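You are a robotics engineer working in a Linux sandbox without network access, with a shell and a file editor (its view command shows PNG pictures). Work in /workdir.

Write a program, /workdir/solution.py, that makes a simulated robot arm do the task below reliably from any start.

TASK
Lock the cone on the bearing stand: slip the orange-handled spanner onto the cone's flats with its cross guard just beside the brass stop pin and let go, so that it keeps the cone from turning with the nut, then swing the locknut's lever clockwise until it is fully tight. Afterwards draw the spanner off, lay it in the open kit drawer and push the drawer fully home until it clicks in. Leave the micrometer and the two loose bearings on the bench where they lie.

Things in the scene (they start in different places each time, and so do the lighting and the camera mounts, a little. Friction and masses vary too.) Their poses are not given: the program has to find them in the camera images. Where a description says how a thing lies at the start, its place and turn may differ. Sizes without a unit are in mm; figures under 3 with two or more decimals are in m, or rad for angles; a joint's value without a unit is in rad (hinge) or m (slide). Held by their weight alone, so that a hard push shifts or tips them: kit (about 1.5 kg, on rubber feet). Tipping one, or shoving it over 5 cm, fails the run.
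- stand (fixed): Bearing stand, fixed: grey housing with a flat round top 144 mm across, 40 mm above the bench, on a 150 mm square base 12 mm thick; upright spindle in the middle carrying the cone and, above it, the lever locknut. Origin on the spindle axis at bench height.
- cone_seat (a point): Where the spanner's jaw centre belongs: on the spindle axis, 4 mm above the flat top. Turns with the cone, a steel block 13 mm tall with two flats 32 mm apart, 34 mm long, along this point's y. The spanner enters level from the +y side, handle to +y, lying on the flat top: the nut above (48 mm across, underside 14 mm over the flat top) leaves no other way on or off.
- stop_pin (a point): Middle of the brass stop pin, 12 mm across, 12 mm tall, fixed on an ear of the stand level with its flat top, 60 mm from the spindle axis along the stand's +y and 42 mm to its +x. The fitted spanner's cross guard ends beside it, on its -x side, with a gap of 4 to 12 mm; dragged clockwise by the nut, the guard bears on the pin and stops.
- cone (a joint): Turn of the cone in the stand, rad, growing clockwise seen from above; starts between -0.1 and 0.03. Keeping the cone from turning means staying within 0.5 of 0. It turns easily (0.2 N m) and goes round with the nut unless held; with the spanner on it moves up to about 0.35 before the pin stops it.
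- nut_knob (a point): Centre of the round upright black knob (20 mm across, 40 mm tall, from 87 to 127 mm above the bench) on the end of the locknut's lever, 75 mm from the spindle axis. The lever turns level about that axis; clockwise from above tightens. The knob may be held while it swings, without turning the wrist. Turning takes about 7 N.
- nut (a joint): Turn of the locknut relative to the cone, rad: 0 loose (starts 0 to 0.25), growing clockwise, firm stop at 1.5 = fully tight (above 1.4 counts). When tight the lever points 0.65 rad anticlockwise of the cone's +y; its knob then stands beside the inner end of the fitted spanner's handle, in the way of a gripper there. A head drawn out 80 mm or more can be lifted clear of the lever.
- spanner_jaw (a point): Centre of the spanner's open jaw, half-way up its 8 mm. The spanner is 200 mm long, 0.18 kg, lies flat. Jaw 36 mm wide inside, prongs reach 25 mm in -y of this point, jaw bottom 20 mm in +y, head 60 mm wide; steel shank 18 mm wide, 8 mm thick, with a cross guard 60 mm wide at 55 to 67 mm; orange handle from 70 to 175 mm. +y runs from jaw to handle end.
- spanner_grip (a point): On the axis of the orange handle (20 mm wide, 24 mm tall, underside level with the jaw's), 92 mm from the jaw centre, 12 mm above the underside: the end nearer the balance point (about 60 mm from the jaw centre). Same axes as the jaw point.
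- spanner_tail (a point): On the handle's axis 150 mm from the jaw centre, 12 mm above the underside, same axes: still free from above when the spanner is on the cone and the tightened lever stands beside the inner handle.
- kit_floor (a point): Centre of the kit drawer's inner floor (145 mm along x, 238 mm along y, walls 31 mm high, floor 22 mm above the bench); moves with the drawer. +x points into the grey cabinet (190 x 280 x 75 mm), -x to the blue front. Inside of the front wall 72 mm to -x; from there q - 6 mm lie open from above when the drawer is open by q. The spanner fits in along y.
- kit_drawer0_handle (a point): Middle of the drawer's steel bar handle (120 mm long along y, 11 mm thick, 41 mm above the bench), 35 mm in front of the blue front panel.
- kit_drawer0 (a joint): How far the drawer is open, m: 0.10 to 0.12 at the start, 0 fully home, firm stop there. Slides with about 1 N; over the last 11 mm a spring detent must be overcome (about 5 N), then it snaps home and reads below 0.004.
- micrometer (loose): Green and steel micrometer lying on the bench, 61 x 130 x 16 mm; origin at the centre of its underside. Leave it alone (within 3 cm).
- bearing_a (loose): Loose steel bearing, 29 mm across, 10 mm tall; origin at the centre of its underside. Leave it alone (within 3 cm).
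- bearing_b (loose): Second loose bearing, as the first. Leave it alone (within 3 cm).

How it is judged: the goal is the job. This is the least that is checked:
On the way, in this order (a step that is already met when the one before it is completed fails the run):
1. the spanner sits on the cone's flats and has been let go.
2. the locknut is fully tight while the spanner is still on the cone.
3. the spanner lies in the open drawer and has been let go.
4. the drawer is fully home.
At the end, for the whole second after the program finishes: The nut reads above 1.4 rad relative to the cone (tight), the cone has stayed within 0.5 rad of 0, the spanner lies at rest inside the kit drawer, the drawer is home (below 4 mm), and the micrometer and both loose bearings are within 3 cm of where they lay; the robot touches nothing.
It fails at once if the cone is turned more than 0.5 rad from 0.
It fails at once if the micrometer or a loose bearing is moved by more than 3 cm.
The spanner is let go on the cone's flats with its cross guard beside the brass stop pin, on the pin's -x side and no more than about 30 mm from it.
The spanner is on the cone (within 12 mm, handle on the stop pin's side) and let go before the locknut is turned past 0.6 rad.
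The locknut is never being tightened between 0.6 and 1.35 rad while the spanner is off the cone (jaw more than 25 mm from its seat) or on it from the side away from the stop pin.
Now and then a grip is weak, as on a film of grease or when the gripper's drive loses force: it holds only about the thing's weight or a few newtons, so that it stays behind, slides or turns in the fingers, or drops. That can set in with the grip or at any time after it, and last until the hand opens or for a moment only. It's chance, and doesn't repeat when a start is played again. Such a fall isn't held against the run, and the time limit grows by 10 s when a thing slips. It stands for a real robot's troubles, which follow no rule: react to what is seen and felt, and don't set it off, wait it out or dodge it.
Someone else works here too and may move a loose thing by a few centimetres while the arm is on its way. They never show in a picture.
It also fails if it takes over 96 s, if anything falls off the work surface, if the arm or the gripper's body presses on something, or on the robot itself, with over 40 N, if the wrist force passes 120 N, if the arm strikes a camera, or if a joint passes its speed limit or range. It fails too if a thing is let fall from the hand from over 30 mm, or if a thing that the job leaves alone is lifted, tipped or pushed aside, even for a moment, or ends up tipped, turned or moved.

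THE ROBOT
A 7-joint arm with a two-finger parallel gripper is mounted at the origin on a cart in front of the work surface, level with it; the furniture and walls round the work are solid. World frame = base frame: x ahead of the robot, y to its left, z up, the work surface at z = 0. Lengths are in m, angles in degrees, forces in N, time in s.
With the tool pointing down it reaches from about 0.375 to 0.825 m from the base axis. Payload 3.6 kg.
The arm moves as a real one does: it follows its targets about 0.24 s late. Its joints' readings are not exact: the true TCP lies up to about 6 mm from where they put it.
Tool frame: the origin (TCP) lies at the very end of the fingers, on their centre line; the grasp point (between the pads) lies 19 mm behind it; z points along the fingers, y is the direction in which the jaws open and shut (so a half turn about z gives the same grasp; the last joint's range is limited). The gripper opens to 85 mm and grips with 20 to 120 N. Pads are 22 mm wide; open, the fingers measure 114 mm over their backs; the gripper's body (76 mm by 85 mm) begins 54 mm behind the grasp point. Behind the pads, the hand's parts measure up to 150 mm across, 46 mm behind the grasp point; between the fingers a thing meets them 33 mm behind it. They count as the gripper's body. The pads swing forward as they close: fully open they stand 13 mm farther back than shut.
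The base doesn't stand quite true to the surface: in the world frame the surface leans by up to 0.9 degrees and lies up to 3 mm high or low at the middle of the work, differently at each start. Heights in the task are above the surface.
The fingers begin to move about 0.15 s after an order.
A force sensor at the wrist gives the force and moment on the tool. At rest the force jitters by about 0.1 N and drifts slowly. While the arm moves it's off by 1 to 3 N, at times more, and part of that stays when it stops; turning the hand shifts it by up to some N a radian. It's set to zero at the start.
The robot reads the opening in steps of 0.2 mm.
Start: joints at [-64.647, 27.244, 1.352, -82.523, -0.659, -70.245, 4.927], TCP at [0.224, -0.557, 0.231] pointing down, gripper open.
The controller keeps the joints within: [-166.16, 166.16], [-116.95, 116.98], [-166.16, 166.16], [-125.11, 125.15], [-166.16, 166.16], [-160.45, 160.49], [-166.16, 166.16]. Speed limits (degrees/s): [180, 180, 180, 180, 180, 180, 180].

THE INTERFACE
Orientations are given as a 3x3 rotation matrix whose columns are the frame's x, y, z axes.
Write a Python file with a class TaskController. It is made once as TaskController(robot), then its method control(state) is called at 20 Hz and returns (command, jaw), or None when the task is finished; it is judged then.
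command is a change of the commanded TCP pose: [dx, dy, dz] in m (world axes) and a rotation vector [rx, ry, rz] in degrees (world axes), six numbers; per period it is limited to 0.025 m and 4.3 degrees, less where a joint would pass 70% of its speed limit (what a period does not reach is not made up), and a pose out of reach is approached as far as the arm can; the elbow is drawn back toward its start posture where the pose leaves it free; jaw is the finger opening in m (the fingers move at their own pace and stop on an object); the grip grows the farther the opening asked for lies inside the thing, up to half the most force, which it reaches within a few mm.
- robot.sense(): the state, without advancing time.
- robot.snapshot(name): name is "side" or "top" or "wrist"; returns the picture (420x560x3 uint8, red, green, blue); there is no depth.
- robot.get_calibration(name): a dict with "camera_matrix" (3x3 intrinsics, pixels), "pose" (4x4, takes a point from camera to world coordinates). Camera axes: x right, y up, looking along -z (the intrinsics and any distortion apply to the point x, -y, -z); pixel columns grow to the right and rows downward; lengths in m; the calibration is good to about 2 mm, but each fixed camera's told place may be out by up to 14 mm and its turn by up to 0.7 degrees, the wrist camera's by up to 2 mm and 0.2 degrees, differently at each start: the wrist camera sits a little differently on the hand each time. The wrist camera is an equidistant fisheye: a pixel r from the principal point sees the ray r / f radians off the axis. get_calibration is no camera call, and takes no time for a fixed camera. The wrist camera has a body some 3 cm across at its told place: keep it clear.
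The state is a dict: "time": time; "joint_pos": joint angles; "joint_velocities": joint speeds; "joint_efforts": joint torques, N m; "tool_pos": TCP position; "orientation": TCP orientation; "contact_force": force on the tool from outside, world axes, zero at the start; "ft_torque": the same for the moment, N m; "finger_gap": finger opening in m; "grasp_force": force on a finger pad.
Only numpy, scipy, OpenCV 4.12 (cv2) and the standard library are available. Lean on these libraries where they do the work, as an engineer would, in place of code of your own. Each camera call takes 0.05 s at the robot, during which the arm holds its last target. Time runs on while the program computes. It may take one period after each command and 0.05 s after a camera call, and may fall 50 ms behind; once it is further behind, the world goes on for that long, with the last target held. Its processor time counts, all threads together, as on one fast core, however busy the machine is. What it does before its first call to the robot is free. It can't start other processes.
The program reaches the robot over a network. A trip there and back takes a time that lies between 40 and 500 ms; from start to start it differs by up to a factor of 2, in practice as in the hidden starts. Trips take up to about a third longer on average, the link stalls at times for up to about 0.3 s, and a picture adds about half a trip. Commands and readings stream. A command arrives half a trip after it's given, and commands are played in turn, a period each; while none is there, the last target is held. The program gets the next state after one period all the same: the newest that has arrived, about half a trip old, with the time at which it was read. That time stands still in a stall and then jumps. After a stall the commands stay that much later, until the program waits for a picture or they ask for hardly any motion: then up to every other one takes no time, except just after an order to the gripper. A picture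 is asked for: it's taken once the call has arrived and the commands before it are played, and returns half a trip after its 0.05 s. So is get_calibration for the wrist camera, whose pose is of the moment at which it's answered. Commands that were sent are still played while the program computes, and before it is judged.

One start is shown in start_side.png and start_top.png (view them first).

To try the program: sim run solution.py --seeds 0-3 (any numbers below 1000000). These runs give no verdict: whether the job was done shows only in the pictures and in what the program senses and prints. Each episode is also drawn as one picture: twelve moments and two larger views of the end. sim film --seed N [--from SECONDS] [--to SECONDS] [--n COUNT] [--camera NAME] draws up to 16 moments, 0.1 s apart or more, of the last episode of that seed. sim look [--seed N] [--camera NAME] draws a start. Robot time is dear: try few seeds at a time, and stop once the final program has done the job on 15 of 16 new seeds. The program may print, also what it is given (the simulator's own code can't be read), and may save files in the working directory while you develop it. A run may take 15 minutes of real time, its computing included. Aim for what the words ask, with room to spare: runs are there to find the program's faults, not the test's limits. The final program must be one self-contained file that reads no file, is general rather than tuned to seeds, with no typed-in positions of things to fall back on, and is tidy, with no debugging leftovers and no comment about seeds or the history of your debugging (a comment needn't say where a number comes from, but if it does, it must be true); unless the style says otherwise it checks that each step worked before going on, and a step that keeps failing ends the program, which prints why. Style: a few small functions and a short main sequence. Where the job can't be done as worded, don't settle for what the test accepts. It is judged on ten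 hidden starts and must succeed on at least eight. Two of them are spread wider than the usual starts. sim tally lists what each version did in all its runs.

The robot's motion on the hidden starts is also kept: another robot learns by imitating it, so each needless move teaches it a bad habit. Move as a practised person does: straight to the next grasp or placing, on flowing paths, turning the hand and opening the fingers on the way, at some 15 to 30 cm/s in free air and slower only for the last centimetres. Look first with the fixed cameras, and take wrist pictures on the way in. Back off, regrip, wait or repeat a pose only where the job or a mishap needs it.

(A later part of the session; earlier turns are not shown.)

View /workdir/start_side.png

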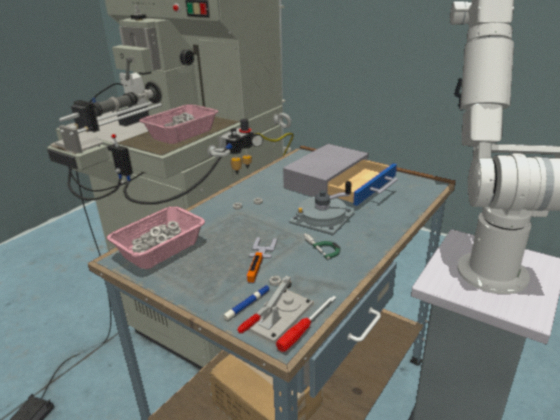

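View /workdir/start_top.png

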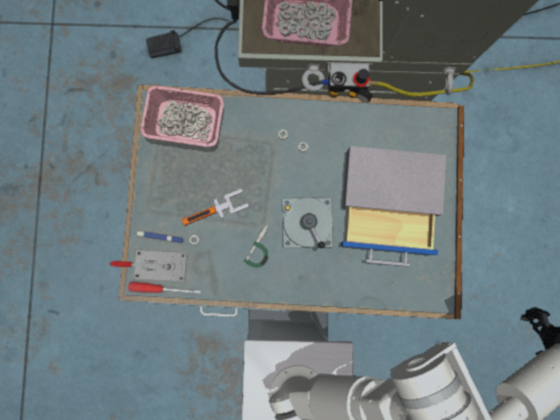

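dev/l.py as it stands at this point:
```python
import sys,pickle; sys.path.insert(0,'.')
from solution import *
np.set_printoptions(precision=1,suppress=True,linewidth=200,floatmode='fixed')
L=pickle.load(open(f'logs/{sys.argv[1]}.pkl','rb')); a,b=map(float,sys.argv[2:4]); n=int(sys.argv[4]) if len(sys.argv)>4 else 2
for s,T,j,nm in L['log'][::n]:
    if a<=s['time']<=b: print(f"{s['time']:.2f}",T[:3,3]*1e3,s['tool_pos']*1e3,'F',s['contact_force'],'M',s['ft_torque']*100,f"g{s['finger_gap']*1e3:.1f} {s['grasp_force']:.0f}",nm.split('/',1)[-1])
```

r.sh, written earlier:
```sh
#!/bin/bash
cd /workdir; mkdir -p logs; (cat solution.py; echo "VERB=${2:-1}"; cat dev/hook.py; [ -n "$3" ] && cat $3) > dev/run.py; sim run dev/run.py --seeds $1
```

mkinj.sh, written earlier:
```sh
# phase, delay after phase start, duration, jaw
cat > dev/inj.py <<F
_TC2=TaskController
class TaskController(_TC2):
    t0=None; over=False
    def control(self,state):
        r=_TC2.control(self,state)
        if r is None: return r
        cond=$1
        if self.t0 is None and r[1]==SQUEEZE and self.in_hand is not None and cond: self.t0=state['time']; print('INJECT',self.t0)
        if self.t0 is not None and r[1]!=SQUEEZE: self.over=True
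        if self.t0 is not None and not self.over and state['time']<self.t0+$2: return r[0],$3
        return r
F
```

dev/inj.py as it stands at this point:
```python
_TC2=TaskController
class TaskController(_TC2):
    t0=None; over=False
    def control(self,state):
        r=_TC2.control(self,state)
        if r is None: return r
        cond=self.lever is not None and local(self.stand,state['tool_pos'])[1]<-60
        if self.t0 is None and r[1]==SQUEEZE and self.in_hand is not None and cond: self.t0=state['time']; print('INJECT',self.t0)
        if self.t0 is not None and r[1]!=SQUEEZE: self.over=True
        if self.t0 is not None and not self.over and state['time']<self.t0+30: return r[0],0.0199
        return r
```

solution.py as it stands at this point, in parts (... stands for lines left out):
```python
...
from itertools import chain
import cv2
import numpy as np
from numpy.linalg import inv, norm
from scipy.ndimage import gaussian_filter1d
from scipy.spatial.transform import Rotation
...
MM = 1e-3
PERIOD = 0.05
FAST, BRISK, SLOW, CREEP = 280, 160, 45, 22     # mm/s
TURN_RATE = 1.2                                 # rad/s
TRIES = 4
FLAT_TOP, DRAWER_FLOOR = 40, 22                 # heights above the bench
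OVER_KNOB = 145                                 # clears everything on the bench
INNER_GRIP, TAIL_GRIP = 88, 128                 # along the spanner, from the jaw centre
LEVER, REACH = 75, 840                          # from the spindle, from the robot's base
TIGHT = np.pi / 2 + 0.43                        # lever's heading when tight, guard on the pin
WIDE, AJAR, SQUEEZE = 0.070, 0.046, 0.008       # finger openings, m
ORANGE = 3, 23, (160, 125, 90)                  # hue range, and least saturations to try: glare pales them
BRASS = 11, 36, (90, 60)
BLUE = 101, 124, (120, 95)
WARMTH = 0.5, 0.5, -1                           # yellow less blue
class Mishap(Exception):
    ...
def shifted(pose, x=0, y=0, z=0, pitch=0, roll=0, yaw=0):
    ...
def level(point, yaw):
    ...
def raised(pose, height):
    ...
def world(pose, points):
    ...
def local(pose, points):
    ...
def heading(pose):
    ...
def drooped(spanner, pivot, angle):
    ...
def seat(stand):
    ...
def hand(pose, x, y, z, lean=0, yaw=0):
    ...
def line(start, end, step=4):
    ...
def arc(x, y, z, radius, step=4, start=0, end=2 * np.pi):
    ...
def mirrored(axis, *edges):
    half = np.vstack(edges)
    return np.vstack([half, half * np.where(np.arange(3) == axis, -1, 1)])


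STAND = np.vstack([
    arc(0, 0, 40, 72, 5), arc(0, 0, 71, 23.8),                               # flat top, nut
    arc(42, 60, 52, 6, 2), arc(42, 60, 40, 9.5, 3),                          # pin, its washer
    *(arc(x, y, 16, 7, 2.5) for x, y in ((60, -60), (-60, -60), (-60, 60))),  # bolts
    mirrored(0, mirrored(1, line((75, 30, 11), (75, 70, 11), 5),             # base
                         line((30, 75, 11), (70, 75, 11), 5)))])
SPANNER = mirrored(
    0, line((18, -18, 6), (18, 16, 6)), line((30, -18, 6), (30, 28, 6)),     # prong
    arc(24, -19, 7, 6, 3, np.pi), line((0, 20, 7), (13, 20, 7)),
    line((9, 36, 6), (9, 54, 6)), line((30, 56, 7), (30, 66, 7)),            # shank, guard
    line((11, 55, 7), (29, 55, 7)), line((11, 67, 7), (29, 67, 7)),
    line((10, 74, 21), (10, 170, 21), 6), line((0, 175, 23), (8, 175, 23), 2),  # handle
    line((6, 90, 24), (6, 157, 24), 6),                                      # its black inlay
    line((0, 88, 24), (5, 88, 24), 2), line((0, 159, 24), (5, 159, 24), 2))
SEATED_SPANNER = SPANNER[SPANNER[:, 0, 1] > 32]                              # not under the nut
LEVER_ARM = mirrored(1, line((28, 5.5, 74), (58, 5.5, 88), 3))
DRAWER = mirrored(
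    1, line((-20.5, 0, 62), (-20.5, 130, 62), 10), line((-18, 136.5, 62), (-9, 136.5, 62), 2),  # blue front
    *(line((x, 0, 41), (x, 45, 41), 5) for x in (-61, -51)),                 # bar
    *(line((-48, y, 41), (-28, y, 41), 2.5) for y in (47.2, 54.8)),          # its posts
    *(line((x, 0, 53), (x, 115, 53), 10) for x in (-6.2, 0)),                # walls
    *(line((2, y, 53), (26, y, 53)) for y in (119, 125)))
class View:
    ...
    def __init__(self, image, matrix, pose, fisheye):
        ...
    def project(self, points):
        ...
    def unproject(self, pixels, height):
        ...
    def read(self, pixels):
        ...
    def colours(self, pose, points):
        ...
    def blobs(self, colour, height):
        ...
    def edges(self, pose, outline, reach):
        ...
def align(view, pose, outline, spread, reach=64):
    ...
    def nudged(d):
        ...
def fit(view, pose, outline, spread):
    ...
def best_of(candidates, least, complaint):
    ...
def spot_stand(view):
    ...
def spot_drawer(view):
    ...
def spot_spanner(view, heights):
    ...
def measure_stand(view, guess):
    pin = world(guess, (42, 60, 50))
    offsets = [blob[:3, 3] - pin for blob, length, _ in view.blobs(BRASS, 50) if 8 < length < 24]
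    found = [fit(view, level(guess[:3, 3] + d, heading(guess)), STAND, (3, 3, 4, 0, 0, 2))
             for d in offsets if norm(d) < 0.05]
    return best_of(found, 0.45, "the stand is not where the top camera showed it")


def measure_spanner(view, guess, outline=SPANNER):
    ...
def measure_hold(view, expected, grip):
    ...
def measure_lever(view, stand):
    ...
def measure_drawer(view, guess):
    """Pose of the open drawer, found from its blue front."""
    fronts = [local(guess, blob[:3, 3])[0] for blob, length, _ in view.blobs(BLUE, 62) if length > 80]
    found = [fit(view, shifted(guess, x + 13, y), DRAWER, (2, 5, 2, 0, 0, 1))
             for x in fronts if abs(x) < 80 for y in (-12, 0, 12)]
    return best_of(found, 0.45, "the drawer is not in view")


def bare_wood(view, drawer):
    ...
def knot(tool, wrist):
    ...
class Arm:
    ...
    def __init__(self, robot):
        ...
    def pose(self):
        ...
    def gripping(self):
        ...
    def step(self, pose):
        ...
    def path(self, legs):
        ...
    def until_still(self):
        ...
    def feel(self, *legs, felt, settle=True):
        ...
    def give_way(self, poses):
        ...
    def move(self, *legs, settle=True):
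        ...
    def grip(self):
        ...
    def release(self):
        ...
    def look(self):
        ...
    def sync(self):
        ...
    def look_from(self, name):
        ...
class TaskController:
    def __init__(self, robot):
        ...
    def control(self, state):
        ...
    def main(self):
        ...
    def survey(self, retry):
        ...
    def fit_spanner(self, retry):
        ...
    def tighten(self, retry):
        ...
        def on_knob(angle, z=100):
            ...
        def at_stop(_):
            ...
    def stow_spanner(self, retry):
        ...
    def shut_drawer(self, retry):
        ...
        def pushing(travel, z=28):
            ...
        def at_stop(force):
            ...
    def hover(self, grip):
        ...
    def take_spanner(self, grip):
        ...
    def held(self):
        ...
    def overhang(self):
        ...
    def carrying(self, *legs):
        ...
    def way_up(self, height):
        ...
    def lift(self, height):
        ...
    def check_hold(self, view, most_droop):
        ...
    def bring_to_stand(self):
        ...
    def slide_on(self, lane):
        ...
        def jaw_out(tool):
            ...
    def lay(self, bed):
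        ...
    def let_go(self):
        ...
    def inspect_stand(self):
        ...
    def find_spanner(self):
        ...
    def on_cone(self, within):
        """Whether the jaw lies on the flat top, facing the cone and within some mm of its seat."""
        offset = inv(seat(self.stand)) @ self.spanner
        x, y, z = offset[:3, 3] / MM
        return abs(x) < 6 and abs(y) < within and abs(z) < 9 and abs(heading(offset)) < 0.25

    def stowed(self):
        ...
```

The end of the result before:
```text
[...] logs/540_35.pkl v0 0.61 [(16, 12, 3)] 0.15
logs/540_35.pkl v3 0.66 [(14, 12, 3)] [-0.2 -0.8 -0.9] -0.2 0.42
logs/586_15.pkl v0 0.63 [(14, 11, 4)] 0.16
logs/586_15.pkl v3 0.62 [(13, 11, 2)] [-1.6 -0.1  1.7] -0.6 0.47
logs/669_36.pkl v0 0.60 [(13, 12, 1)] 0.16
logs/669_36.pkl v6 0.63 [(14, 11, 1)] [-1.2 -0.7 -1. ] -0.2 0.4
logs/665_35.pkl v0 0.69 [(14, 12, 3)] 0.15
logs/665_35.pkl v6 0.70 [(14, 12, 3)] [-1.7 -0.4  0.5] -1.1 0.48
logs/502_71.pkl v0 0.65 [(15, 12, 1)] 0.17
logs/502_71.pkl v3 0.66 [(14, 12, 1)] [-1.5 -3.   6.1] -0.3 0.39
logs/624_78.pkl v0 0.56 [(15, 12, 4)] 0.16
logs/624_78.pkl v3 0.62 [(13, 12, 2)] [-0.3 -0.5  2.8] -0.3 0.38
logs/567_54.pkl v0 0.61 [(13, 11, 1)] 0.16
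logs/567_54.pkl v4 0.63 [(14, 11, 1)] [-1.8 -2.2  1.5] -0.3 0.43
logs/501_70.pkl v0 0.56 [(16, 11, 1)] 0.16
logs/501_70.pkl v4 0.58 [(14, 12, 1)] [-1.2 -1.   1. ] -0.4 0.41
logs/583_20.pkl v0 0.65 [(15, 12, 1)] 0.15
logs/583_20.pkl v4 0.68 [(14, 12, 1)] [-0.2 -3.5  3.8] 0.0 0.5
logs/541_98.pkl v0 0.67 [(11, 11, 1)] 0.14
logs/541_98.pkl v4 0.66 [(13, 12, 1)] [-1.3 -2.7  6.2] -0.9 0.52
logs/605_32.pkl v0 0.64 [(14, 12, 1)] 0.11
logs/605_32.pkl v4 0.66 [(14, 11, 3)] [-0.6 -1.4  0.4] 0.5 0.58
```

```bash
cd /workdir && sed -i 's/abs(z) < 9 and/abs(z) < 12 and/' solution.py
bash dev/mkinj.sh "self.lever is None" 30 0.0202; dev/r.sh 224 1 dev/inj.py | grep -v drawn
bash dev/mkinj.sh "self.lever is not None and local(self.stand,state['tool_pos'])[1]<-60" 30 0.0199; dev/r.sh 234 1 dev/inj.py | grep -v drawn
```

```text
seed 224: ran (46.53 s, 0.82 s of it while the program computed)
  peaks (forces smoothed over 0.04 s; joint_speed as a share of its limit): {'wrist_N': 21.73, 'joint_speed': 0.37}
  printed:
    INJECT 7.725
      t=8.6 v2 n=114 sc=0.42 [480.3 155.2  58.3] [ -5.2   2.  -40.3]  d [ 2.2 -0.8  1.7] [-5.4 -0.   2. ]
      hold t=8.6 droop 21.1 [ -2.9  -8.6 -14.9] [ 0. -0.  1.] sc 0.61
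    fit_spanner: the spanner droops in the fingers
      hold t=14.8 droop -1.3 [-1.2 -0.   0.2] [-0.1  0.  -0.1] sc 0.81
      hold t=16.4 droop -0.9 [-0.   0.1 -0.3] [-0.   0.1  0. ] sc 0.82
      slide 2.5s [array([ 0.4, 47.9,  6.3]), array([-0.1, 37.9,  2.6]), array([ 0.3, 25.7,  3.9])] [ 0.8 -1.8  3.8] Fmax [0.7 0.8 1.2]
       measure_lever 2.0
    log 621_63
       measure_lever 0.37
      hold t=33.8 droop -1.9 [-1.5 -0.1  0.7] [-2.3  0.  -0.4] sc 0.85
      hold t=36.5 droop 1.0 [0.4 0.1 1.2] [-0.  -0.   0.2] sc 0.90
      in drawer True [ 49.1 -75.9  21.1] [-0. -0. -0.] open 101.0
      wood [-6.]
    Done: nut tight, spanner in the drawer, drawer home.
      F {'fit_spanner/find_spanner': 20, 'tighten/feel': 14, 'tighten/release': 23, 'shut_drawer/feel': 14, 'shut_drawer/move': 18} j7max 158 j4 -113 weak [7.9]
1 run
seed 234: ran (53.75 s, 0.76 s of it while the program computed)
  peaks (forces smoothed over 0.04 s; joint_speed as a share of its limit): {'wrist_N': 20.6, 'joint_speed': 0.38}; upsets: ['spanner was moved 15 mm at 4.5 s']
  printed:
      hold t=8.4 droop 0.3 [-1.   0.2 -0.7] [-0.   0.   0.4] sc 0.79
      hold t=9.9 droop -1.0 [ 0.6 -0.4  1.6] [-0.1  0.1  0.4] sc 0.81
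      slide 2.4s [array([-0.1, 48.4,  6. ]), array([-0.2, 37.7,  2.6]), array([-0.1, 23.8,  2.6])] [0.5 1.6 2.5] Fmax [ 1.   2.5 12. ]
       measure_lever 2.01
    log 549_74
       measure_lever 0.4
      hold t=26.1 droop -0.7 [-0.9 -0.8 -0.6] [-2.4 -0.  -0.1] sc 0.87
    INJECT 27.6917
      t=28.7 v7 n=140 sc=0.51 [ 518.3 -268.4  169.7] [-21.3  -0.3   5.1]  d [ 8.9  4.9 25.3] [-21.2  -0.2   4.5]
      hold t=28.7 droop 64.3 [-0.1  2.1  3.8] [ 0.   0.1 -0. ] sc 0.85
    stow_spanner: the spanner droops in the fingers
      in drawer False [183.9 496.9   5.6] [ 0.   0.  27.9] open None
      hold t=40.9 droop -0.6 [ 0.1 -1.6  1. ] [ 0.1 -0.   0.5] sc 0.74
      hold t=43.7 droop 0.2 [-0.2  0.4 -0.5] [-0.1  0.1 -0.2] sc 0.86
      in drawer True [ 54.3 -72.8  21.3] [-0.   0.   0.1] open 116.0
      wood [-5.5 -5. ]
    Done: nut tight, spanner in the drawer, drawer home.
      F {'fit_spanner/take_spanner': 19, 'fit_spanner/slide_on': 11, 'fit_spanner/let_go': 12, 'tighten/feel': 16, 'tighten/release': 22, 'stow_spanner/take_spanner': 20, 'shut_drawer/feel': 14, 'shut_drawer/move': 16} j7max 133 j4 -117 weak [27.9]
1 run
```

```bash
cd /workdir && sim film --seed 234 --from 27 --to 42 --n 16 --camera side; python3 dev/l.py 621_63 8.6 12.5 3
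```

```text
picture: /workdir/pics/part_3_234.png
9.01 [540.0 222.3  70.1] [538.6 222.9  70.5] F [ 1.2  1.8 -0.0] M [0.1 0.1 3.7] g20.3 0 find_spanner/lay/feel
9.16 [543.1 222.1  63.5] [538.7 222.9  70.8] F [1.1 1.9 0.1] M [0.5 1.2 3.7] g20.3 0 find_spanner/lay/feel
9.31 [546.1 223.6  51.6] [539.3 223.1  71.1] F [1.1 2.1 0.2] M [ 0.8 -0.2  4.1] g20.3 0 find_spanner/lay/feel
9.46 [547.7 225.4  39.4] [541.4 223.5  67.8] F [0.8 1.8 0.2] M [1.1 0.1 4.9] g20.3 0 find_spanner/lay/feel
9.60 [548.4 226.1  30.1] [544.2 223.7  57.8] F [ 1.3  1.6 -0.3] M [ 0.5 -0.0  3.8] g20.3 0 find_spanner/lay/feel
9.76 [548.6 226.3  24.9] [546.6 224.0  45.2] F [1.3 1.6 0.3] M [-0.4 -0.4  4.0] g20.3 0 find_spanner/lay/feel
9.91 [548.7 226.4  23.3] [548.3 225.6  35.2] F [ 0.7  2.0 -0.3] M [ 0.7 -0.4  3.6] g20.3 0 find_spanner/lay/feel
10.06 [548.7 226.4  23.2] [549.5 226.8  28.8] F [1.3 1.7 0.1] M [ 1.0 -0.1  3.0] g20.3 0 find_spanner/lay/feel
10.21 [548.7 226.4  23.2] [549.9 227.2  26.2] F [-1.1  1.5 12.4] M [ 7.4 58.0  5.4] g20.3 6 find_spanner/lay/let_go/release
10.36 [548.7 226.4  23.2] [549.9 227.2  26.1] F [-3.9  1.0 18.3] M [  1.1 111.7   7.5] g20.3 9 find_spanner/lay/let_go/release
10.51 [548.7 226.4  23.2] [551.8 225.9  25.9] F [ 2.4 -0.1 11.3] M [-26.6 -10.1   5.6] g27.4 5 find_spanner/lay/let_go/release
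10.66 [547.9 226.1  28.5] [552.5 223.1  23.9] F [1.5 1.3 5.2] M [-9.5 -6.4  4.0] g45.8 3 hover/move/feel
10.81 [544.7 225.0  51.6] [552.0 224.0  23.9] F [1.0 2.4 6.9] M [23.8 12.1  3.2] g46.0 3 hover/move/feel
10.96 [541.2 223.8  76.7] [549.1 223.2  24.6] F [ 1.1  1.4 -1.3] M [-0.5  0.4  3.9] g46.0 0 hover/move/feel
11.11 [540.2 223.4  84.1] [544.1 224.0  40.5] F [0.7 1.1 0.3] M [ 1.3 -0.6  3.4] g46.0 0 hover/move/feel
11.26 [540.2 223.4  84.3] [539.7 225.4  62.7] F [0.4 1.9 0.6] M [-0.5  1.3  4.0] g46.0 0 hover/move/feel
11.41 [540.2 223.4  84.3] [538.3 227.7  76.7] F [1.1 1.7 1.0] M [ 0.8 -1.8  2.8] g46.0 0 hover/move/feel
11.56 [540.2 223.4  84.3] [538.5 226.0  81.5] F [1.3 1.4 0.1] M [ 0.2 -0.1  3.4] g46.0 0 hover/move/feel
11.97 [539.0 224.6  82.4] [539.6 223.8  83.8] F [ 0.8  1.9 -0.1] M [0.5 0.3 4.1] g46.0 0 take_spanner/move/feel
12.12 [536.6 225.7  72.9] [539.7 223.6  83.9] F [ 0.8  2.0 -0.0] M [1.1 0.1 5.1] g46.0 0 take_spanner/move/feel
12.27 [532.5 227.6  53.9] [540.0 223.7  83.9] F [0.8 1.7 0.3] M [0.8 2.6 3.4] g46.0 0 take_spanner/move/feel
12.42 [530.5 228.6  35.2] [542.1 224.7  80.0] F [2.2 2.0 0.1] M [ 3.3 -8.2  4.5] g46.0 0 take_spanner/move/feel
```

View /workdir/pics/part_3_234.png

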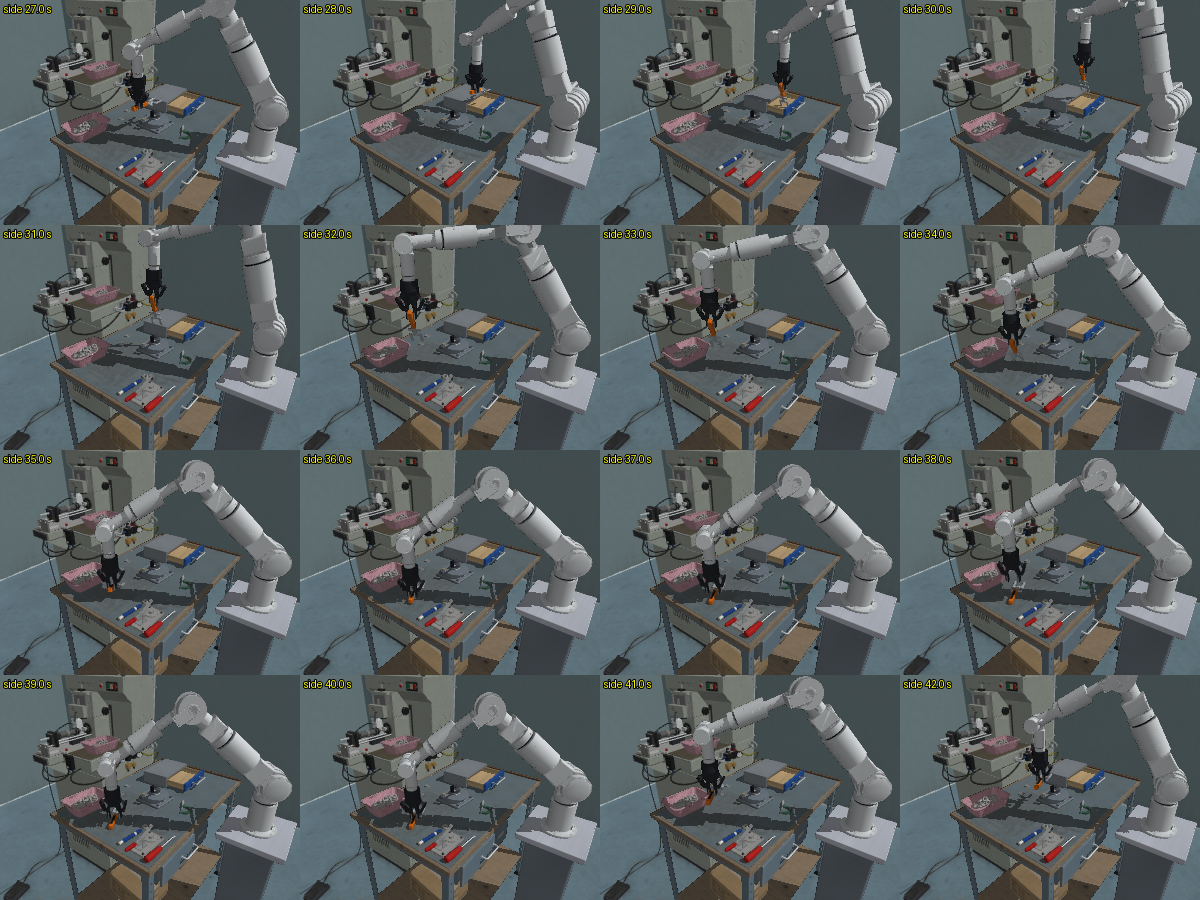

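```bash
cd /workdir && awk 'length>112{print FILENAME":"NR": "length}' solution.py; python3 -m pyflakes solution.py 2>&1 | head; sed -n 465,740p solution.py
```

```text
solution.py:664: 114

    def control(self, state):
        self.arm.state = state
        return next(self.script, None)

    def main(self):
        for step in (self.survey, self.fit_spanner, self.tighten, self.stow_spanner, self.shut_drawer):
            for retry in range(TRIES):
                try:
                    yield from step(retry)
                    break
                except Mishap as mishap:
                    print(f"{step.__name__}: {mishap}")
            else:
                print(f"Giving up: {step.__name__} failed {TRIES} times.")
                return
        print("Done: nut tight, spanner in the drawer, drawer home.")

    # The five steps. Each ends with a check and can be started again after a mishap.

    def survey(self, retry):
        """Find everything from above, then measure the stand on the way to the spanner."""
        view = self.arm.look_from("top")
        stand, drawer = spot_stand(view), spot_drawer(view)
        spanner = best_of(spot_spanner(view, [0]), 0.55, "the spanner is not to be seen")
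        yield from self.arm.move((hand(stand, 0, 45, 160 + 20 * retry), FAST))
        self.stand = measure_stand(self.arm.look(), stand)
        self.arm.sync()
        top_error = self.stand[:3, 3] - stand[:3, 3]
        self.spanner, self.drawer = (level(p[:3, 3] + top_error, heading(p)) for p in (spanner, drawer))

    def fit_spanner(self, retry):
        """Slide the spanner along the flat top onto the cone and let go."""
        if retry:
            yield from self.find_spanner()
        yield from self.hover(INNER_GRIP)
        if self.free_spot is None:
            self.free_spot = self.spanner
        yield from self.take_spanner(INNER_GRIP)
        stand = self.stand if self.on_cone(30) else (yield from self.bring_to_stand())
        yield from self.slide_on(seat(stand))
        yield from self.let_go()
        self.calm = self.arm.state["contact_force"]
        yield from self.inspect_stand()

    def tighten(self, retry):
        """Swing the knob round to the nut's stop, the hand turning with it."""
        arm = self.arm
        if retry:
            yield from arm.release()
            yield from self.inspect_stand()

        def on_knob(angle, z=100):
            return hand(self.stand, LEVER * np.cos(angle), LEVER * np.sin(angle), z, yaw=angle - TIGHT)

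        def at_stop(_):
            x, y, _ = local(self.stand, arm.state["tool_pos"])
            force = (arm.state["contact_force"] - self.calm) @ self.stand[:3, :3]
            return y > 0 and np.arctan2(y, x) < TIGHT + 0.15 and force @ [-y, x, 0] / LEVER > 10

        yield from arm.move((on_knob(self.lever, 148), BRISK), (on_knob(self.lever), 100))
        yield from arm.grip()
        swing = [(on_knob(a), 80 if a > TIGHT else CREEP) for a in np.arange(self.lever, TIGHT - 0.45, -0.04)]
        if not (yield from arm.feel(*swing, felt=at_stop)):
            raise Mishap("the lever met no stop")
        yield from arm.release()

        self.spanner = shifted(self.stand, z=FLAT_TOP, yaw=-0.1)
        yield from arm.move((raised(arm.target, OVER_KNOB + 5), BRISK),
                            (hand(self.spanner, 0, TAIL_GRIP - 10, 100), BRISK),
                            (hand(self.spanner, 0, TAIL_GRIP, 85), BRISK))
        view = arm.look()
        self.spanner = measure_spanner(view, self.spanner, SEATED_SPANNER)
        self.lever = measure_lever(view, self.stand)
        if self.lever > TIGHT + 0.06:
            raise Mishap("the lever is short of tight")

    def stow_spanner(self, retry):
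        """Draw the spanner off by its tail and lay it in the drawer."""
        arm, grip = self.arm, TAIL_GRIP
        if retry:
            yield from self.find_spanner()
            if norm(local(self.stand, world(self.spanner, (0, INNER_GRIP, 0)))[:2]) > 150:
                grip = INNER_GRIP
            yield from self.hover(grip)
            if self.stowed():
                return
        yield from self.take_spanner(grip)
        yield from self.lift(OVER_KNOB)

        yield from arm.move(*self.carrying((shifted(self.drawer, 45, -60, OVER_KNOB), FAST)))
        view = arm.look()
        self.check_hold(view, most_droop=0.7)
        self.drawer = measure_drawer(view, self.drawer)
        self.opening = bare_wood(view, self.drawer).max(initial=0) + 6
        if self.opening < 80:
            raise Mishap("the drawer is not open far enough")
        bed = shifted(self.drawer, (self.opening - 6) / 2, -75, DRAWER_FLOOR)
        yield from self.lay(bed)
        yield from arm.move((hand(bed, 0, grip, 60), BRISK), (hand(bed, -20, 100, 95), BRISK))
        self.spanner = measure_spanner(arm.look(), bed)
        if not self.stowed():
            raise Mishap("the spanner does not lie in the drawer")

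    def shut_drawer(self, retry):
        """Push the bar with the shut fingers, through the detent and up to the firm stop."""
        arm, home = self.arm, self.opening
        bar = shifted(self.drawer, -72)     # where the fingertips stand as they meet the bar
        lean = np.clip(4 * (0.4 - norm(bar[:2, 3])), 0, 0.35)       # close to the base, lean for reach

        def pushing(travel, z=28):
            return hand(bar, travel, 0, z, lean)

        def at_stop(force):
            past_detent = local(bar, arm.state["tool_pos"])[0] > home - 2
            return -force @ bar[:3, 0] > (6 if past_detent else 11) + 3 * retry

        arm.jaw = 0.0
        start = home - 16 if retry else 0
        if not (yield from arm.feel(
                (pushing(start - 14, 100), FAST), (pushing(start - 16, 40), BRISK), (pushing(start - 8), 100),
                (pushing(start + 4), SLOW), (pushing(home - 12), 120), (pushing(home - 4), CREEP),
                (pushing(home + 14), 15), felt=at_stop)):
            raise Mishap("the drawer met no stop")
        yield from arm.move((pushing(home - 12, 36), 100), (pushing(home - 12, 130), BRISK))
        if len(bare_wood(arm.look(), shifted(self.drawer, home))) > 6:
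            raise Mishap("the drawer is not home")

    # Handling the spanner

    def hover(self, grip):
        yield from self.arm.move((hand(self.spanner, 0, grip, 80), FAST))
        outline = SEATED_SPANNER if self.on_cone(30) else SPANNER
        self.spanner = measure_spanner(self.arm.look(), self.spanner, outline)
        self.arm.sync()

    def take_spanner(self, grip):
        self.arm.jaw = AJAR
        yield from self.arm.move(*((hand(self.spanner, 0, grip, z), speed)
                                   for z, speed in ((48, BRISK), (18, 110), (7, SLOW))))
        yield from self.arm.grip()
        self.in_hand, self.droop = inv(self.arm.pose) @ self.spanner, 0.0

    @property
    def held(self):
        """Where the spanner in the hand is being sent."""
        return self.arm.target @ self.in_hand

    @property
    def overhang(self):
        """From the fingers to the tips of the prongs, mm."""
        return local(self.in_hand, np.zeros(3))[1] + 25

    def carrying(self, *legs):
        """Legs for the hand, from legs for the spanner in it."""
        return [(pose @ inv(self.in_hand), speed) for pose, speed in legs]

    def way_up(self, height):
        """Legs that lift the held spanner to a height. From the cone it is drawn off first, and the
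        tail rises as soon as the prongs are past the nut, to clear whatever stands behind it."""
        self.spanner = start = self.held
        legs = []
        if self.on_cone(55):
            seated = local(start, self.stand[:3, 3])[1]
            legs = [(drooped(shifted(start, x, seated + y, z), -25, tail_up), speed)
                    for x, y, z, tail_up, speed in ((0, 15, 2.5, 0, SLOW), (-1, 42, 3, 0, 80),
                                                    (-1, 60, 6, 0.24, 120), (3, 100, 18, 0.24, BRISK))
                    if seated + y > 0]
            start = shifted(start, 4, seated + 112)
        return self.carrying(*legs, (raised(level(start[:3, 3], heading(start)), height), 220))

    def lift(self, height):
        yield from self.arm.move(*self.way_up(height), settle=False)
        self.check_hold(self.arm.look(), most_droop=0.15)

    def check_hold(self, view, most_droop):
        """See how the spanner lies in the fingers."""
        tool = self.arm.pose
        expected = tool @ self.in_hand
        self.droop = 1.4        # unless it is found, take it to hang
        pose = measure_hold(view, expected, local(expected, tool[:3, 3])[1])
        _, along, up = pose[:3, 1] @ expected[:3, :3]
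        self.droop = np.arctan2(up, along)
        if self.droop > 0.035:
            pose = drooped(pose, local(pose, world(tool, (0, 0, -8)))[1], -self.droop)
        self.in_hand = inv(tool) @ level(pose[:3, 3], heading(pose))
        if self.droop > most_droop:
            raise Mishap("the spanner droops in the fingers")

    def bring_to_stand(self):
        """Carry the spanner in front of the cone. Returns the stand's pose as seen from there."""
        front = shifted(seat(self.stand), y=56, z=32)
        x, y, _ = local(self.stand, self.spanner[:3, 3])
        round_the_knob = [(shifted(front, np.clip(x, -110, 110), z=16), FAST)] if y < 45 and abs(x) > 60 else []
        yield from self.lift(self.spanner[2, 3] / MM + 65)
        yield from self.arm.move(*self.carrying(*round_the_knob, (shifted(front, z=14), FAST), (front, BRISK)))
        view = self.arm.look()
        self.check_hold(view, most_droop=0.3)
        rim = STAND[(STAND[:, 0, 1] > 30) & (np.abs(STAND[:, 0, 0]) > 33)]
        return best_of([fit(view, self.stand, rim, (2.5, 2.5, 2, 0, 0, 0.5))], 0.4, "the stop pin is not in view")

    def slide_on(self, lane):
        """Push the jaw home, mid-way between flat top and nut. A prong that catches is eased sideways."""
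        arm, torque = self.arm, self.arm.state["ft_torque"]
        way_in = (52, 11, 100), (50, 4.3, SLOW), (33, 4.3, CREEP), (6, 4.3, 60), (-1, 3.3, SLOW)

        def jaw_out(tool):
            return local(lane, (tool @ self.in_hand)[:3, 3])[1]

        for _ in range(5):
            legs = [(shifted(lane, y=y, z=z), speed) for y, z, speed in way_in if y < jaw_out(arm.target)]
            caught = legs and (yield from arm.feel(*self.carrying(*legs), felt=lambda f: f @ lane[:3, 1] > 5))
            self.spanner = arm.pose @ self.in_hand
            if not caught or jaw_out(arm.pose) < 4:
                return
            lane = shifted(lane, x=np.copysign(1.5, (arm.state["ft_torque"] - torque)[2]))
            yield from arm.move(*self.carrying((shifted(lane, y=jaw_out(arm.pose) + 5, z=4.3), SLOW)))
        raise Mishap("the jaw does not go onto the cone")

    def lay(self, bed):
        """Lower the spanner onto a level bed and let go. A drooping one is laid down about its tips."""
        poses = [shifted(bed, y=self.overhang * (np.cos(a) - 1), z=self.overhang * np.sin(a) + 2)
                 for a in (np.linspace(self.droop, 0, 5) if self.droop > 0.1 else [0])]
        legs = [(shifted(poses[0], z=z), BRISK) for z in (55, 14) if poses[0][2, 3] + z * MM < self.held[2, 3]]
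        legs += [(pose, 90) for pose in poses[:-1]] + [(poses[-1], SLOW)]
        yield from self.arm.feel(*self.carrying(*legs), felt=lambda force: norm(force) > 15)
        self.spanner = self.arm.pose @ self.in_hand
        if local(bed, self.spanner[:3, 3])[2] > 15:
            raise Mishap("the spanner has met something on its way down")
        yield from self.let_go()

    def let_go(self):
        self.in_hand = None
        yield from self.arm.release()

    def inspect_stand(self):
        """Rise toward the knob, check that the spanner sits on the cone and see where the lever points."""
        arm = self.arm
        yield from arm.move((raised(arm.target, max(90, arm.target[2, 3] / MM + 45)), BRISK),
                            (hand(self.stand, -45, 20, 165, yaw=1.0), FAST))
        view = arm.look()
        self.stand = measure_stand(view, self.stand)
        self.spanner = measure_spanner(view, seat(self.stand), SEATED_SPANNER)
        self.lever = measure_lever(view, self.stand)
        if not self.on_cone(7):
            raise Mishap("the spanner does not sit on the cone")

    def find_spanner(self):
        """After a mishap: put the spanner down if it is still held, or else rise, find it and go over it."""
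        arm = self.arm
        if self.in_hand is not None and arm.gripping:
            if norm(local(self.free_spot, self.held[:3, 3])[:2]) > 35:
                height = OVER_KNOB + self.overhang * np.sin(self.droop)
                over = self.carrying((raised(self.free_spot, height), FAST))
                yield from arm.move(*self.way_up(height), *over, settle=False)
            yield from self.lay(self.free_spot)
            return
        if arm.jaw == SQUEEZE:
            yield from self.let_go()
        yield from arm.move((raised(arm.target, 190), BRISK))
        arm.jaw = WIDE
        try:
            self.spanner = measure_spanner(arm.look(), self.spanner)
        except Mishap:
            spotted = [c for name in ("top", "side") for c in spot_spanner(arm.look_from(name), [0])]
            self.spanner = best_of(spotted, 0.45, "the spanner is not to be seen")
            yield from arm.move((hand(self.spanner, 0, 70, 190), FAST))
            self.spanner = measure_spanner(arm.look(), self.spanner)
        yield from arm.move((raised(hand(self.spanner, 0, 100, 80), OVER_KNOB + 20), FAST), settle=False)

    def on_cone(self, within):
        """Whether the jaw lies on the flat top, facing the cone and within some mm of its seat."""
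        offset = inv(seat(self.stand)) @ self.spanner
        x, y, z = offset[:3, 3] / MM
        return abs(x) < 6 and abs(y) < within and abs(z) < 12 and abs(heading(offset)) < 0.25
```

```bash
cd /workdir && python3 - <<'E'
s=open('solution.py').read()
def rep(a,b):
    global s
    assert s.count(a)==1,a
    s=s.replace(a,b)
rep("for y in (-12, 0, 12)]","for y in (-18, 0, 18)]")
rep('''        view = self.arm.look_from("top")
        stand, drawer = spot_stand(view), spot_drawer(view)
        spanner = best_of(spot_spanner(view, [0]), 0.55, "the spanner is not to be seen")
        yield from self.arm.move((hand(stand, 0, 45, 160 + 20 * retry), FAST))
        self.stand = measure_stand(self.arm.look(), stand)
        self.arm.sync()
        top_error = self.stand[:3, 3] - stand[:3, 3]
        self.spanner, self.drawer = (level(p[:3, 3] + top_error, heading(p)) for p in (spanner, drawer))
''','''        if self.stand is None:
            view = self.arm.look_from("side" if retry % 2 else "top")
            self.spanner = best_of(spot_spanner(view, [0]), 0.55, "the spanner is not to be seen")
            self.drawer, self.stand = spot_drawer(view), spot_stand(view)
        yield from self.arm.move((hand(self.stand, 0, 45, 160 + 20 * retry), FAST))
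        rough, self.stand = self.stand, measure_stand(self.arm.look(), self.stand)
        self.arm.sync()
        error = self.stand[:3, 3] - rough[:3, 3]        # of the fixed camera
        self.spanner, self.drawer = (level(p[:3, 3] + error, heading(p)) for p in (self.spanner, self.drawer))
''')
rep('"the stand is not where the top camera showed it"','"the stand is not in view"')
rep('"""Find everything from above, then','"""Find everything from afar, then')
rep('''            if self.stowed():
                return
''','''            if self.stowed():
                yield from arm.move((hand(self.drawer, 45, 68, OVER_KNOB), BRISK))
                self.inspect_drawer(arm.look())
                return
''')
rep('''        self.drawer = measure_drawer(view, self.drawer)
        self.opening = bare_wood(view, self.drawer).max(initial=0) + 6
        if self.opening < 80:
            raise Mishap("the drawer is not open far enough")
''','''        self.inspect_drawer(view)
''')
rep('''    def find_spanner(self):
''','''    def inspect_drawer(self, view):
        self.drawer = measure_drawer(view, self.drawer)
        self.opening = bare_wood(view, self.drawer).max(initial=0) + 6
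        if self.opening < 75:
            raise Mishap("the drawer is not open far enough")

    def find_spanner(self):
''')
rep("(pushing(home + 14), 15)","(pushing(home + 14 + 10 * retry), 15)")
rep('''        round_the_knob = [(shifted(front, np.clip(x, -110, 110), z=16), FAST)] if y < 45 and abs(x) > 60 else []
''','''        detour = [(shifted(front, np.clip(x, -110, 110), z=16), FAST)] if y < 45 and abs(x) > 60 else []
''')
rep("*round_the_knob","*detour")
rep("    # Handling the spanner\n","    # The parts of the steps\n")
open('solution.py','w').write(s)
E
awk 'length>112{print FILENAME":"NR": "length}' solution.py
python3 - <<'E'
import sys,pickle,glob; sys.path.insert(0,'/workdir')
from solution import *
np.set_printoptions(precision=0,suppress=True)
for fn in sorted(glob.glob('/workdir/data/g*.pkl')):
    d=pickle.load(open(fn,'rb')); V=[View(d[n],d[n+'_cal']['camera_matrix'],d[n+'_cal']['pose'],False) for n in('top','side')]; o=fn[-7:-4]
    for f in (spot_stand,spot_drawer,lambda v:best_of(spot_spanner(v,[0]),.55,'sp')):
        try: e=inv(f(V[0]))@f(V[1]); o+=f' {e[:2,3]*1e3} {np.degrees(heading(e)):.0f} |'
        except Mishap: o+=' FAIL |'
    print(o)
E
```

```text
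solution.py:664: 114
g00 FAIL | FAIL | [-25.  23.] 1 |
g01 [-11.  25.] -0 | FAIL | [-1.  9.] 1 |
g02 [ -5. -18.] -0 | FAIL | [ 10. -20.] 1 |
g03 FAIL | FAIL | FAIL |
g04 [-24.  38.] -31 | FAIL | [ 6. 10.] 1 |
g05 FAIL | FAIL | [4. 3.] 5 |
g06 FAIL | FAIL | [11. -2.] 1 |
g07 [-1.  7.] -2 | FAIL | [-11.  15.] 1 |
g08 FAIL | FAIL | [  6. -18.] 2 |
g09 [-25.  56.] 12 | [-23.  61.] 2 | [-29.  36.] 1 |
g10 FAIL | FAIL | [-3. 16.] 2 |
g11 FAIL | FAIL | [ 40. -11.] -1 |
g12 FAIL | FAIL | [ 6. -8.] 2 |
g13 [-23.  -5.] 12 | FAIL | [-20. -10.] 1 |
g14 FAIL | FAIL | [13. -7.] 2 |
g15 [-18.  10.] 0 | FAIL | [-11.   6.] 1 |
g16 [14. 17.] -2 | FAIL | [19. 13.] 3 |
```

```bash
cd /workdir && sed -i 's/look_from("side" if retry % 2 else "top")/look_from("top")/; s/# of the fixed camera/# of the top camera/; s/Find everything from afar, then/Find everything from above, then/' solution.py && sed -n 664p solution.py
python3 - <<'E'
s=open('/workdir/solution.py').read()
a='''        rim = STAND[(STAND[:, 0, 1] > 30) & (np.abs(STAND[:, 0, 0]) > 33)]
        return best_of([fit(view, self.stand, rim, (2.5, 2.5, 2, 0, 0, 0.5))], 0.4, "the stop pin is not in view")
'''
b='''        found = fit(view, self.stand, STAND_FRONT, (2.5, 2.5, 2, 0, 0, 0.5))
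        return best_of([found], 0.4, "the stop pin is not in view")
'''
assert a in s; s=s.replace(a,b)
a='SPANNER = mirrored(\n'
s=s.replace(a,'STAND_FRONT = STAND[(STAND[:, 0, 1] > 30) & (abs(STAND[:, 0, 0]) > 33)]       # beside the held spanner\n'+a,1)
open('/workdir/solution.py','w').write(s)
E
sed -n 108,134p solution.py
bash dev/mkinj.sh "self.lever is not None and local(self.drawer,state['tool_pos'])[1]<95" 0.4 0.026; dev/r.sh 217 1 dev/inj.py | grep -v drawn
```

```text
        return best_of([fit(view, self.stand, rim, (2.5, 2.5, 2, 0, 0, 0.5))], 0.4, "the stop pin is not in view")


STAND = np.vstack([
    arc(0, 0, 40, 72, 5), arc(0, 0, 71, 23.8),                               # flat top, nut
    arc(42, 60, 52, 6, 2), arc(42, 60, 40, 9.5, 3),                          # pin, its washer
    *(arc(x, y, 16, 7, 2.5) for x, y in ((60, -60), (-60, -60), (-60, 60))),  # bolts
    mirrored(0, mirrored(1, line((75, 30, 11), (75, 70, 11), 5),             # base
                         line((30, 75, 11), (70, 75, 11), 5)))])
STAND_FRONT = STAND[(STAND[:, 0, 1] > 30) & (abs(STAND[:, 0, 0]) > 33)]       # beside the held spanner
SPANNER = mirrored(
    0, line((18, -18, 6), (18, 16, 6)), line((30, -18, 6), (30, 28, 6)),     # prong
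    arc(24, -19, 7, 6, 3, np.pi), line((0, 20, 7), (13, 20, 7)),
    line((9, 36, 6), (9, 54, 6)), line((30, 56, 7), (30, 66, 7)),            # shank, guard
    line((11, 55, 7), (29, 55, 7)), line((11, 67, 7), (29, 67, 7)),
    line((10, 74, 21), (10, 170, 21), 6), line((0, 175, 23), (8, 175, 23), 2),  # handle
    line((6, 90, 24), (6, 157, 24), 6),                                      # its black inlay
    line((0, 88, 24), (5, 88, 24), 2), line((0, 159, 24), (5, 159, 24), 2))
SEATED_SPANNER = SPANNER[SPANNER[:, 0, 1] > 32]                              # not under the nut
LEVER_ARM = mirrored(1, line((28, 5.5, 74), (58, 5.5, 88), 3))
DRAWER = mirrored(
    1, line((-20.5, 0, 62), (-20.5, 130, 62), 10), line((-18, 136.5, 62), (-9, 136.5, 62), 2),  # blue front
    *(line((x, 0, 41), (x, 45, 41), 5) for x in (-61, -51)),                 # bar
    *(line((-48, y, 41), (-28, y, 41), 2.5) for y in (47.2, 54.8)),          # its posts
    *(line((x, 0, 53), (x, 115, 53), 10) for x in (-6.2, 0)),                # walls
    *(line((2, y, 53), (26, y, 53)) for y in (119, 125)))


seed 217: ran (54.63 s, 1.15 s of it while the program computed)
  peaks (forces smoothed over 0.04 s; joint_speed as a share of its limit): {'wrist_N': 24.35, 'joint_speed': 0.38}
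  printed:
      hold t=9.4 droop -1.6 [-0.8 -1.   3.4] [-0.  0. -0.] sc 0.76
      hold t=11.5 droop -2.6 [ 0.2 -0.   0.7] [-0.  -0.   0.2] sc 0.77
      slide 2.4s [array([ 0.1, 47.8,  5.3]), array([-0.2, 37.4,  3.4]), array([-0.2, 24.5,  2.4])] [-0.5 -2.8  3.2] Fmax [0.8 1.6 4.1]
       measure_lever 1.98
    log 640_83
       measure_lever 0.35
      hold t=27.8 droop -2.0 [-0.4  0.8  2. ] [-2.8  0.   0.3] sc 0.87
    INJECT 30.4583
      t=31.3 v7 n=140 sc=0.29 [ 436.6 -313.4  145. ] [-4.  -0.1  2.8]  d [ 0.9  3.8 -0.6] [-4.1  0.   0.4]
      hold t=31.3 droop 9.2 [ -1.   -4.4 -90.4] [-0.   0.  -0.3] sc 0.89
    stow_spanner: it slipped out of the fingers
      in drawer False [ 41.6 -47.8  24.8] [-0.  -0.  -0.2] open 99.0
      hold t=38.7 droop 7.4 [-0.6 -3.3 11.6] [-0.1 -0.1  0.2] sc 0.88
      hold t=39.7 droop -2.0 [ 0.7  1.2 -0.7] [-0.   0.   0.4] sc 0.79
    stow_spanner: something is in the way
      in drawer True [ 52.8 -75.7  19.8] [-0.  0. -0.] open 99.0
      wood [-4.5 -4. ]
    Done: nut tight, spanner in the drawer, drawer home.
      F {'tighten/feel': 13, 'tighten/release': 17, 'stow_spanner/move': 27, 'stow_spanner/lay': 21, 'shut_drawer/feel': 15, 'shut_drawer/move': 18} j7max 139 j4 -121 weak [31.0]
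1 run
```

```bash
cd /workdir && python3 dev/l.py 640_83 36.4 44.5 3; sim film --seed 217 --from 35 --to 46 --n 12 --camera wrist
```

```text
36.50 [ 431.8 -229.7   41.8] [ 431.8 -229.8   68.4] F [ 0.3 -0.0 -0.2] M [ 1.2 -0.8 -0.3] g46.0 0 take_spanner/move/feel
36.65 [ 431.8 -229.7   39.5] [ 431.8 -229.8   54.8] F [-0.3  0.5 -0.6] M [ 0.1 -1.0  0.3] g46.0 0 take_spanner/move/feel
36.80 [ 431.8 -229.7   39.2] [ 431.8 -229.8   45.9] F [ 0.1  0.6 -1.0] M [ 1.2 -0.9  0.2] g46.0 0 take_spanner/move/feel
36.95 [ 431.8 -229.7   39.2] [ 431.8 -229.8   41.4] F [-0.0  0.4  0.2] M [ 0.5 -0.7  0.4] g46.0 0 take_spanner/move/feel
37.10 [ 431.8 -229.7   39.2] [ 431.8 -229.8   39.8] F [-0.0  0.6  0.0] M [-0.0 -1.1 -0.1] g46.0 0 take_spanner/grip
37.25 [ 431.8 -229.7   39.2] [ 431.8 -229.8   39.2] F [-0.1  0.5  0.0] M [-0.2 -1.3  0.4] g46.0 0 take_spanner/grip
37.40 [ 431.8 -229.7   39.2] [ 431.8 -229.7   39.0] F [-0.3  0.7 -0.1] M [-0.1 -1.5 -0.6] g31.4 0 take_spanner/grip
37.55 [ 431.8 -229.7   39.6] [ 431.8 -229.7   39.0] F [-0.5  0.3  3.1] M [-7.5 -0.8 -0.5] g19.3 59 lift/move/feel
37.70 [ 431.8 -229.7   47.9] [ 431.8 -229.7   39.0] F [-0.6  0.5  3.0] M [-6.0  2.7  0.6] g19.3 59 lift/move/feel
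37.85 [ 431.8 -229.7   72.6] [ 431.8 -229.7   39.0] F [-0.5  0.5  3.0] M [-5.7  1.3 -0.7] g19.3 59 lift/move/feel
38.00 [ 431.8 -229.7  105.2] [ 428.3 -228.1   42.3] F [ 0.6  0.6 -2.2] M [ 4.1  1.5 -0.2] g19.3 59 lift/move/feel
38.15 [ 431.8 -229.7  134.6] [ 429.4 -228.5   61.6] F [ 0.7  0.9 -3.4] M [ 4.1 -1.9  0.1] g19.3 59 lift/move/feel
38.30 [ 431.8 -229.7  149.6] [ 430.9 -229.0   89.2] F [ 0.5  0.8 -3.2] M [ 5.6 -0.8  0.1] g19.3 59 lift/move/feel
38.45 [ 431.8 -229.7  151.8] [ 431.4 -229.2  117.4] F [-0.1  1.0 -1.1] M [ 4.0 -0.8  0.1] g19.3 59 lift/move/feel
38.77 [ 432.8 -231.8  150.9] [ 431.3 -229.5  147.2] F [ 0.3  0.5 -1.5] M [ 4.0 -1.5  0.3] g19.3 59 move/feel
38.92 [ 435.1 -236.4  148.8] [ 431.5 -229.7  149.8] F [ 0.3  0.4 -1.6] M [ 5.1 -0.8  0.4] g19.3 59 move/feel
39.08 [ 436.1 -238.5  147.9] [ 432.8 -230.9  151.2] F [-0.0  1.1 -1.7] M [ 5.7 -1.3  0.4] g19.3 59 move/feel
39.23 [ 436.1 -238.5  147.9] [ 434.4 -234.8  151.2] F [ 0.2  0.2 -1.4] M [ 3.3 -0.4  0.6] g19.3 59 move/feel
39.38 [ 436.1 -238.5  147.9] [ 435.4 -237.2  149.2] F [ 0.5  0.5 -1.8] M [ 4.0 -1.0  0.4] g19.3 59 move/feel
39.79 [ 436.1 -238.7  146.7] [ 436.0 -238.5  147.6] F [ 0.3  0.6 -1.7] M [ 4.0 -0.9  0.0] g19.3 59 lay/feel
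39.94 [ 436.5 -241.0  137.1] [ 436.0 -238.5  147.6] F [-0.1  0.6 -1.7] M [ 4.3 -1.1  0.2] g19.3 59 lay/feel
40.09 [ 437.4 -245.7  116.7] [ 435.9 -238.7  146.5] F [ 0.0  0.4 -1.0] M [6.1 0.3 1.2] g19.3 59 lay/feel
40.24 [ 438.2 -250.5   93.3] [ 438.4 -241.7  139.9] F [ 0.4  0.6 -0.6] M [ 4.7 -1.3  0.2] g19.3 59 lay/feel
40.39 [ 438.7 -253.1   69.7] [ 438.4 -245.2  123.1] F [-0.3  0.3 -1.0] M [ 5.0 -0.0  0.7] g19.3 59 lay/feel
40.54 [ 438.7 -253.5   49.0] [ 438.6 -249.2  101.7] F [ 0.4  0.0 -2.6] M [ 3.8 -0.1 -0.3] g19.3 59 lay/feel
40.69 [ 438.7 -253.5   36.6] [ 439.3 -252.4   79.0] F [ 0.6  0.9 -2.3] M [ 3.2 -1.4 -0.2] g19.3 59 lay/feel
40.84 [ 438.7 -253.5   30.4] [ 439.4 -253.6   58.2] F [ 0.1  0.8 -2.1] M [ 3.4 -1.5  0.5] g19.3 59 lay/feel
40.99 [ 438.7 -253.5   27.9] [ 439.1 -253.7   43.2] F [ 0.4  0.6 -1.6] M [ 5.4 -1.0  0.6] g19.3 59 lay/feel
41.14 [ 438.7 -253.5   27.7] [ 439.6 -253.6   35.2] F [-1.2  3.0  8.0] M [-60.9   7.8  -9.8] g19.3 60 lay/feel
41.29 [ 438.7 -253.5   27.7] [ 439.9 -252.7   30.9] F [-0.6  2.6  7.5] M [-56.1   7.3 -11.8] g19.3 60 lay/feel
41.44 [ 438.7 -253.5   27.7] [ 440.1 -252.5   29.2] F [-1.0  2.8 10.5] M [-55.9   4.1 -11.0] g19.3 62 lay/let_go/release
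41.59 [ 438.7 -253.5   27.7] [ 440.5 -252.5   29.1] F [-0.9  2.5 12.6] M [-56.7   0.1 -14.5] g19.3 63 lay/let_go/release
41.74 [ 438.7 -253.5   27.9] [ 434.5 -253.1   28.1] F [-15.6  10.6  19.3] M [207.9 168.4  14.8] g35.0 7 move/feel
41.89 [ 438.7 -253.5   28.2] [ 433.6 -254.4   27.4] F [-5.9  1.4  4.1] M [10.9 75.7  0.4] g46.0 0 find_spanner/move/feel
42.04 [ 438.7 -253.5   34.2] [ 433.6 -254.4   27.4] F [-6.5  0.3  3.1] M [-6.9 87.0  0.1] g46.0 0 find_spanner/move/feel
42.19 [ 438.7 -253.5   52.2] [ 433.6 -254.4   27.4] F [-6.4  0.3  3.1] M [-5.7 86.1  0.6] g46.0 0 find_spanner/move/feel
42.34 [ 438.7 -253.5   75.9] [ 433.5 -251.1   29.1] F [-3.3  2.7 -1.1] M [16.4 48.7 -1.4] g46.0 0 find_spanner/move/feel
42.49 [ 438.7 -253.5   99.9] [ 438.8 -253.0   44.8] F [0.7 0.2 0.9] M [-0.7 -4.6  0.7] g46.0 0 find_spanner/move/feel
42.64 [ 438.7 -253.5  123.9] [ 439.3 -253.4   66.2] F [0.3 0.3 0.3] M [-0.2 -1.2 -0.0] g46.0 0 find_spanner/move/feel
42.79 [ 438.7 -253.5  147.9] [ 439.6 -253.3   89.2] F [1.1 0.4 0.1] M [ 0.3 -1.1  0.6] g46.0 0 find_spanner/move/feel
42.94 [ 438.7 -253.5  171.0] [ 439.6 -253.3  112.9] F [-0.2  0.5 -0.4] M [-0.3 -1.1  0.3] g46.0 0 find_spanner/move/feel
43.09 [ 438.7 -253.5  186.1] [ 439.7 -253.3  136.8] F [ 0.1  0.1 -0.6] M [-0.2 -0.8  1.2] g46.0 0 find_spanner/move/feel
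43.24 [ 438.7 -253.5  189.9] [ 439.7 -253.5  159.6] F [-0.2  0.8  1.2] M [ 0.2 -0.5  0.4] g46.0 0 find_spanner/move/feel
43.39 [ 438.7 -253.5  190.0] [ 439.3 -253.7  176.8] F [-0.2  0.6  0.2] M [ 1.0 -1.3 -0.4] g46.0 0 find_spanner/move/feel
43.54 [ 438.7 -253.5  190.0] [ 438.7 -253.7  185.3] F [1.1 1.2 0.5] M [ 0.4 -1.5  0.4] g46.0 0 find_spanner/move/feel
43.69 [ 438.7 -253.5  190.0] [ 438.7 -253.4  188.2] F [ 0.7  0.5 -0.2] M [ 0.4 -1.6 -0.2] g46.0 0 find_spanner/move/feel
44.11 [ 439.7 -251.8  185.6] [ 438.8 -253.3  189.6] F [ 0.1  0.5 -0.1] M [ 0.3 -1.1  0.3] g46.0 0 find_spanner/move/feel
44.26 [ 442.6 -247.0  173.0] [ 438.8 -253.4  189.6] F [ 0.0  0.5 -0.1] M [-0.2 -1.1 -0.3] g47.3 0 find_spanner/move/feel
44.41 [ 444.2 -244.1  165.4] [ 441.2 -253.8  189.0] F [0.9 0.2 0.6] M [-4.0 -4.0  0.2] g68.6 0 find_spanner/move/feel
picture: /workdir/pics/part_4_217.png
```

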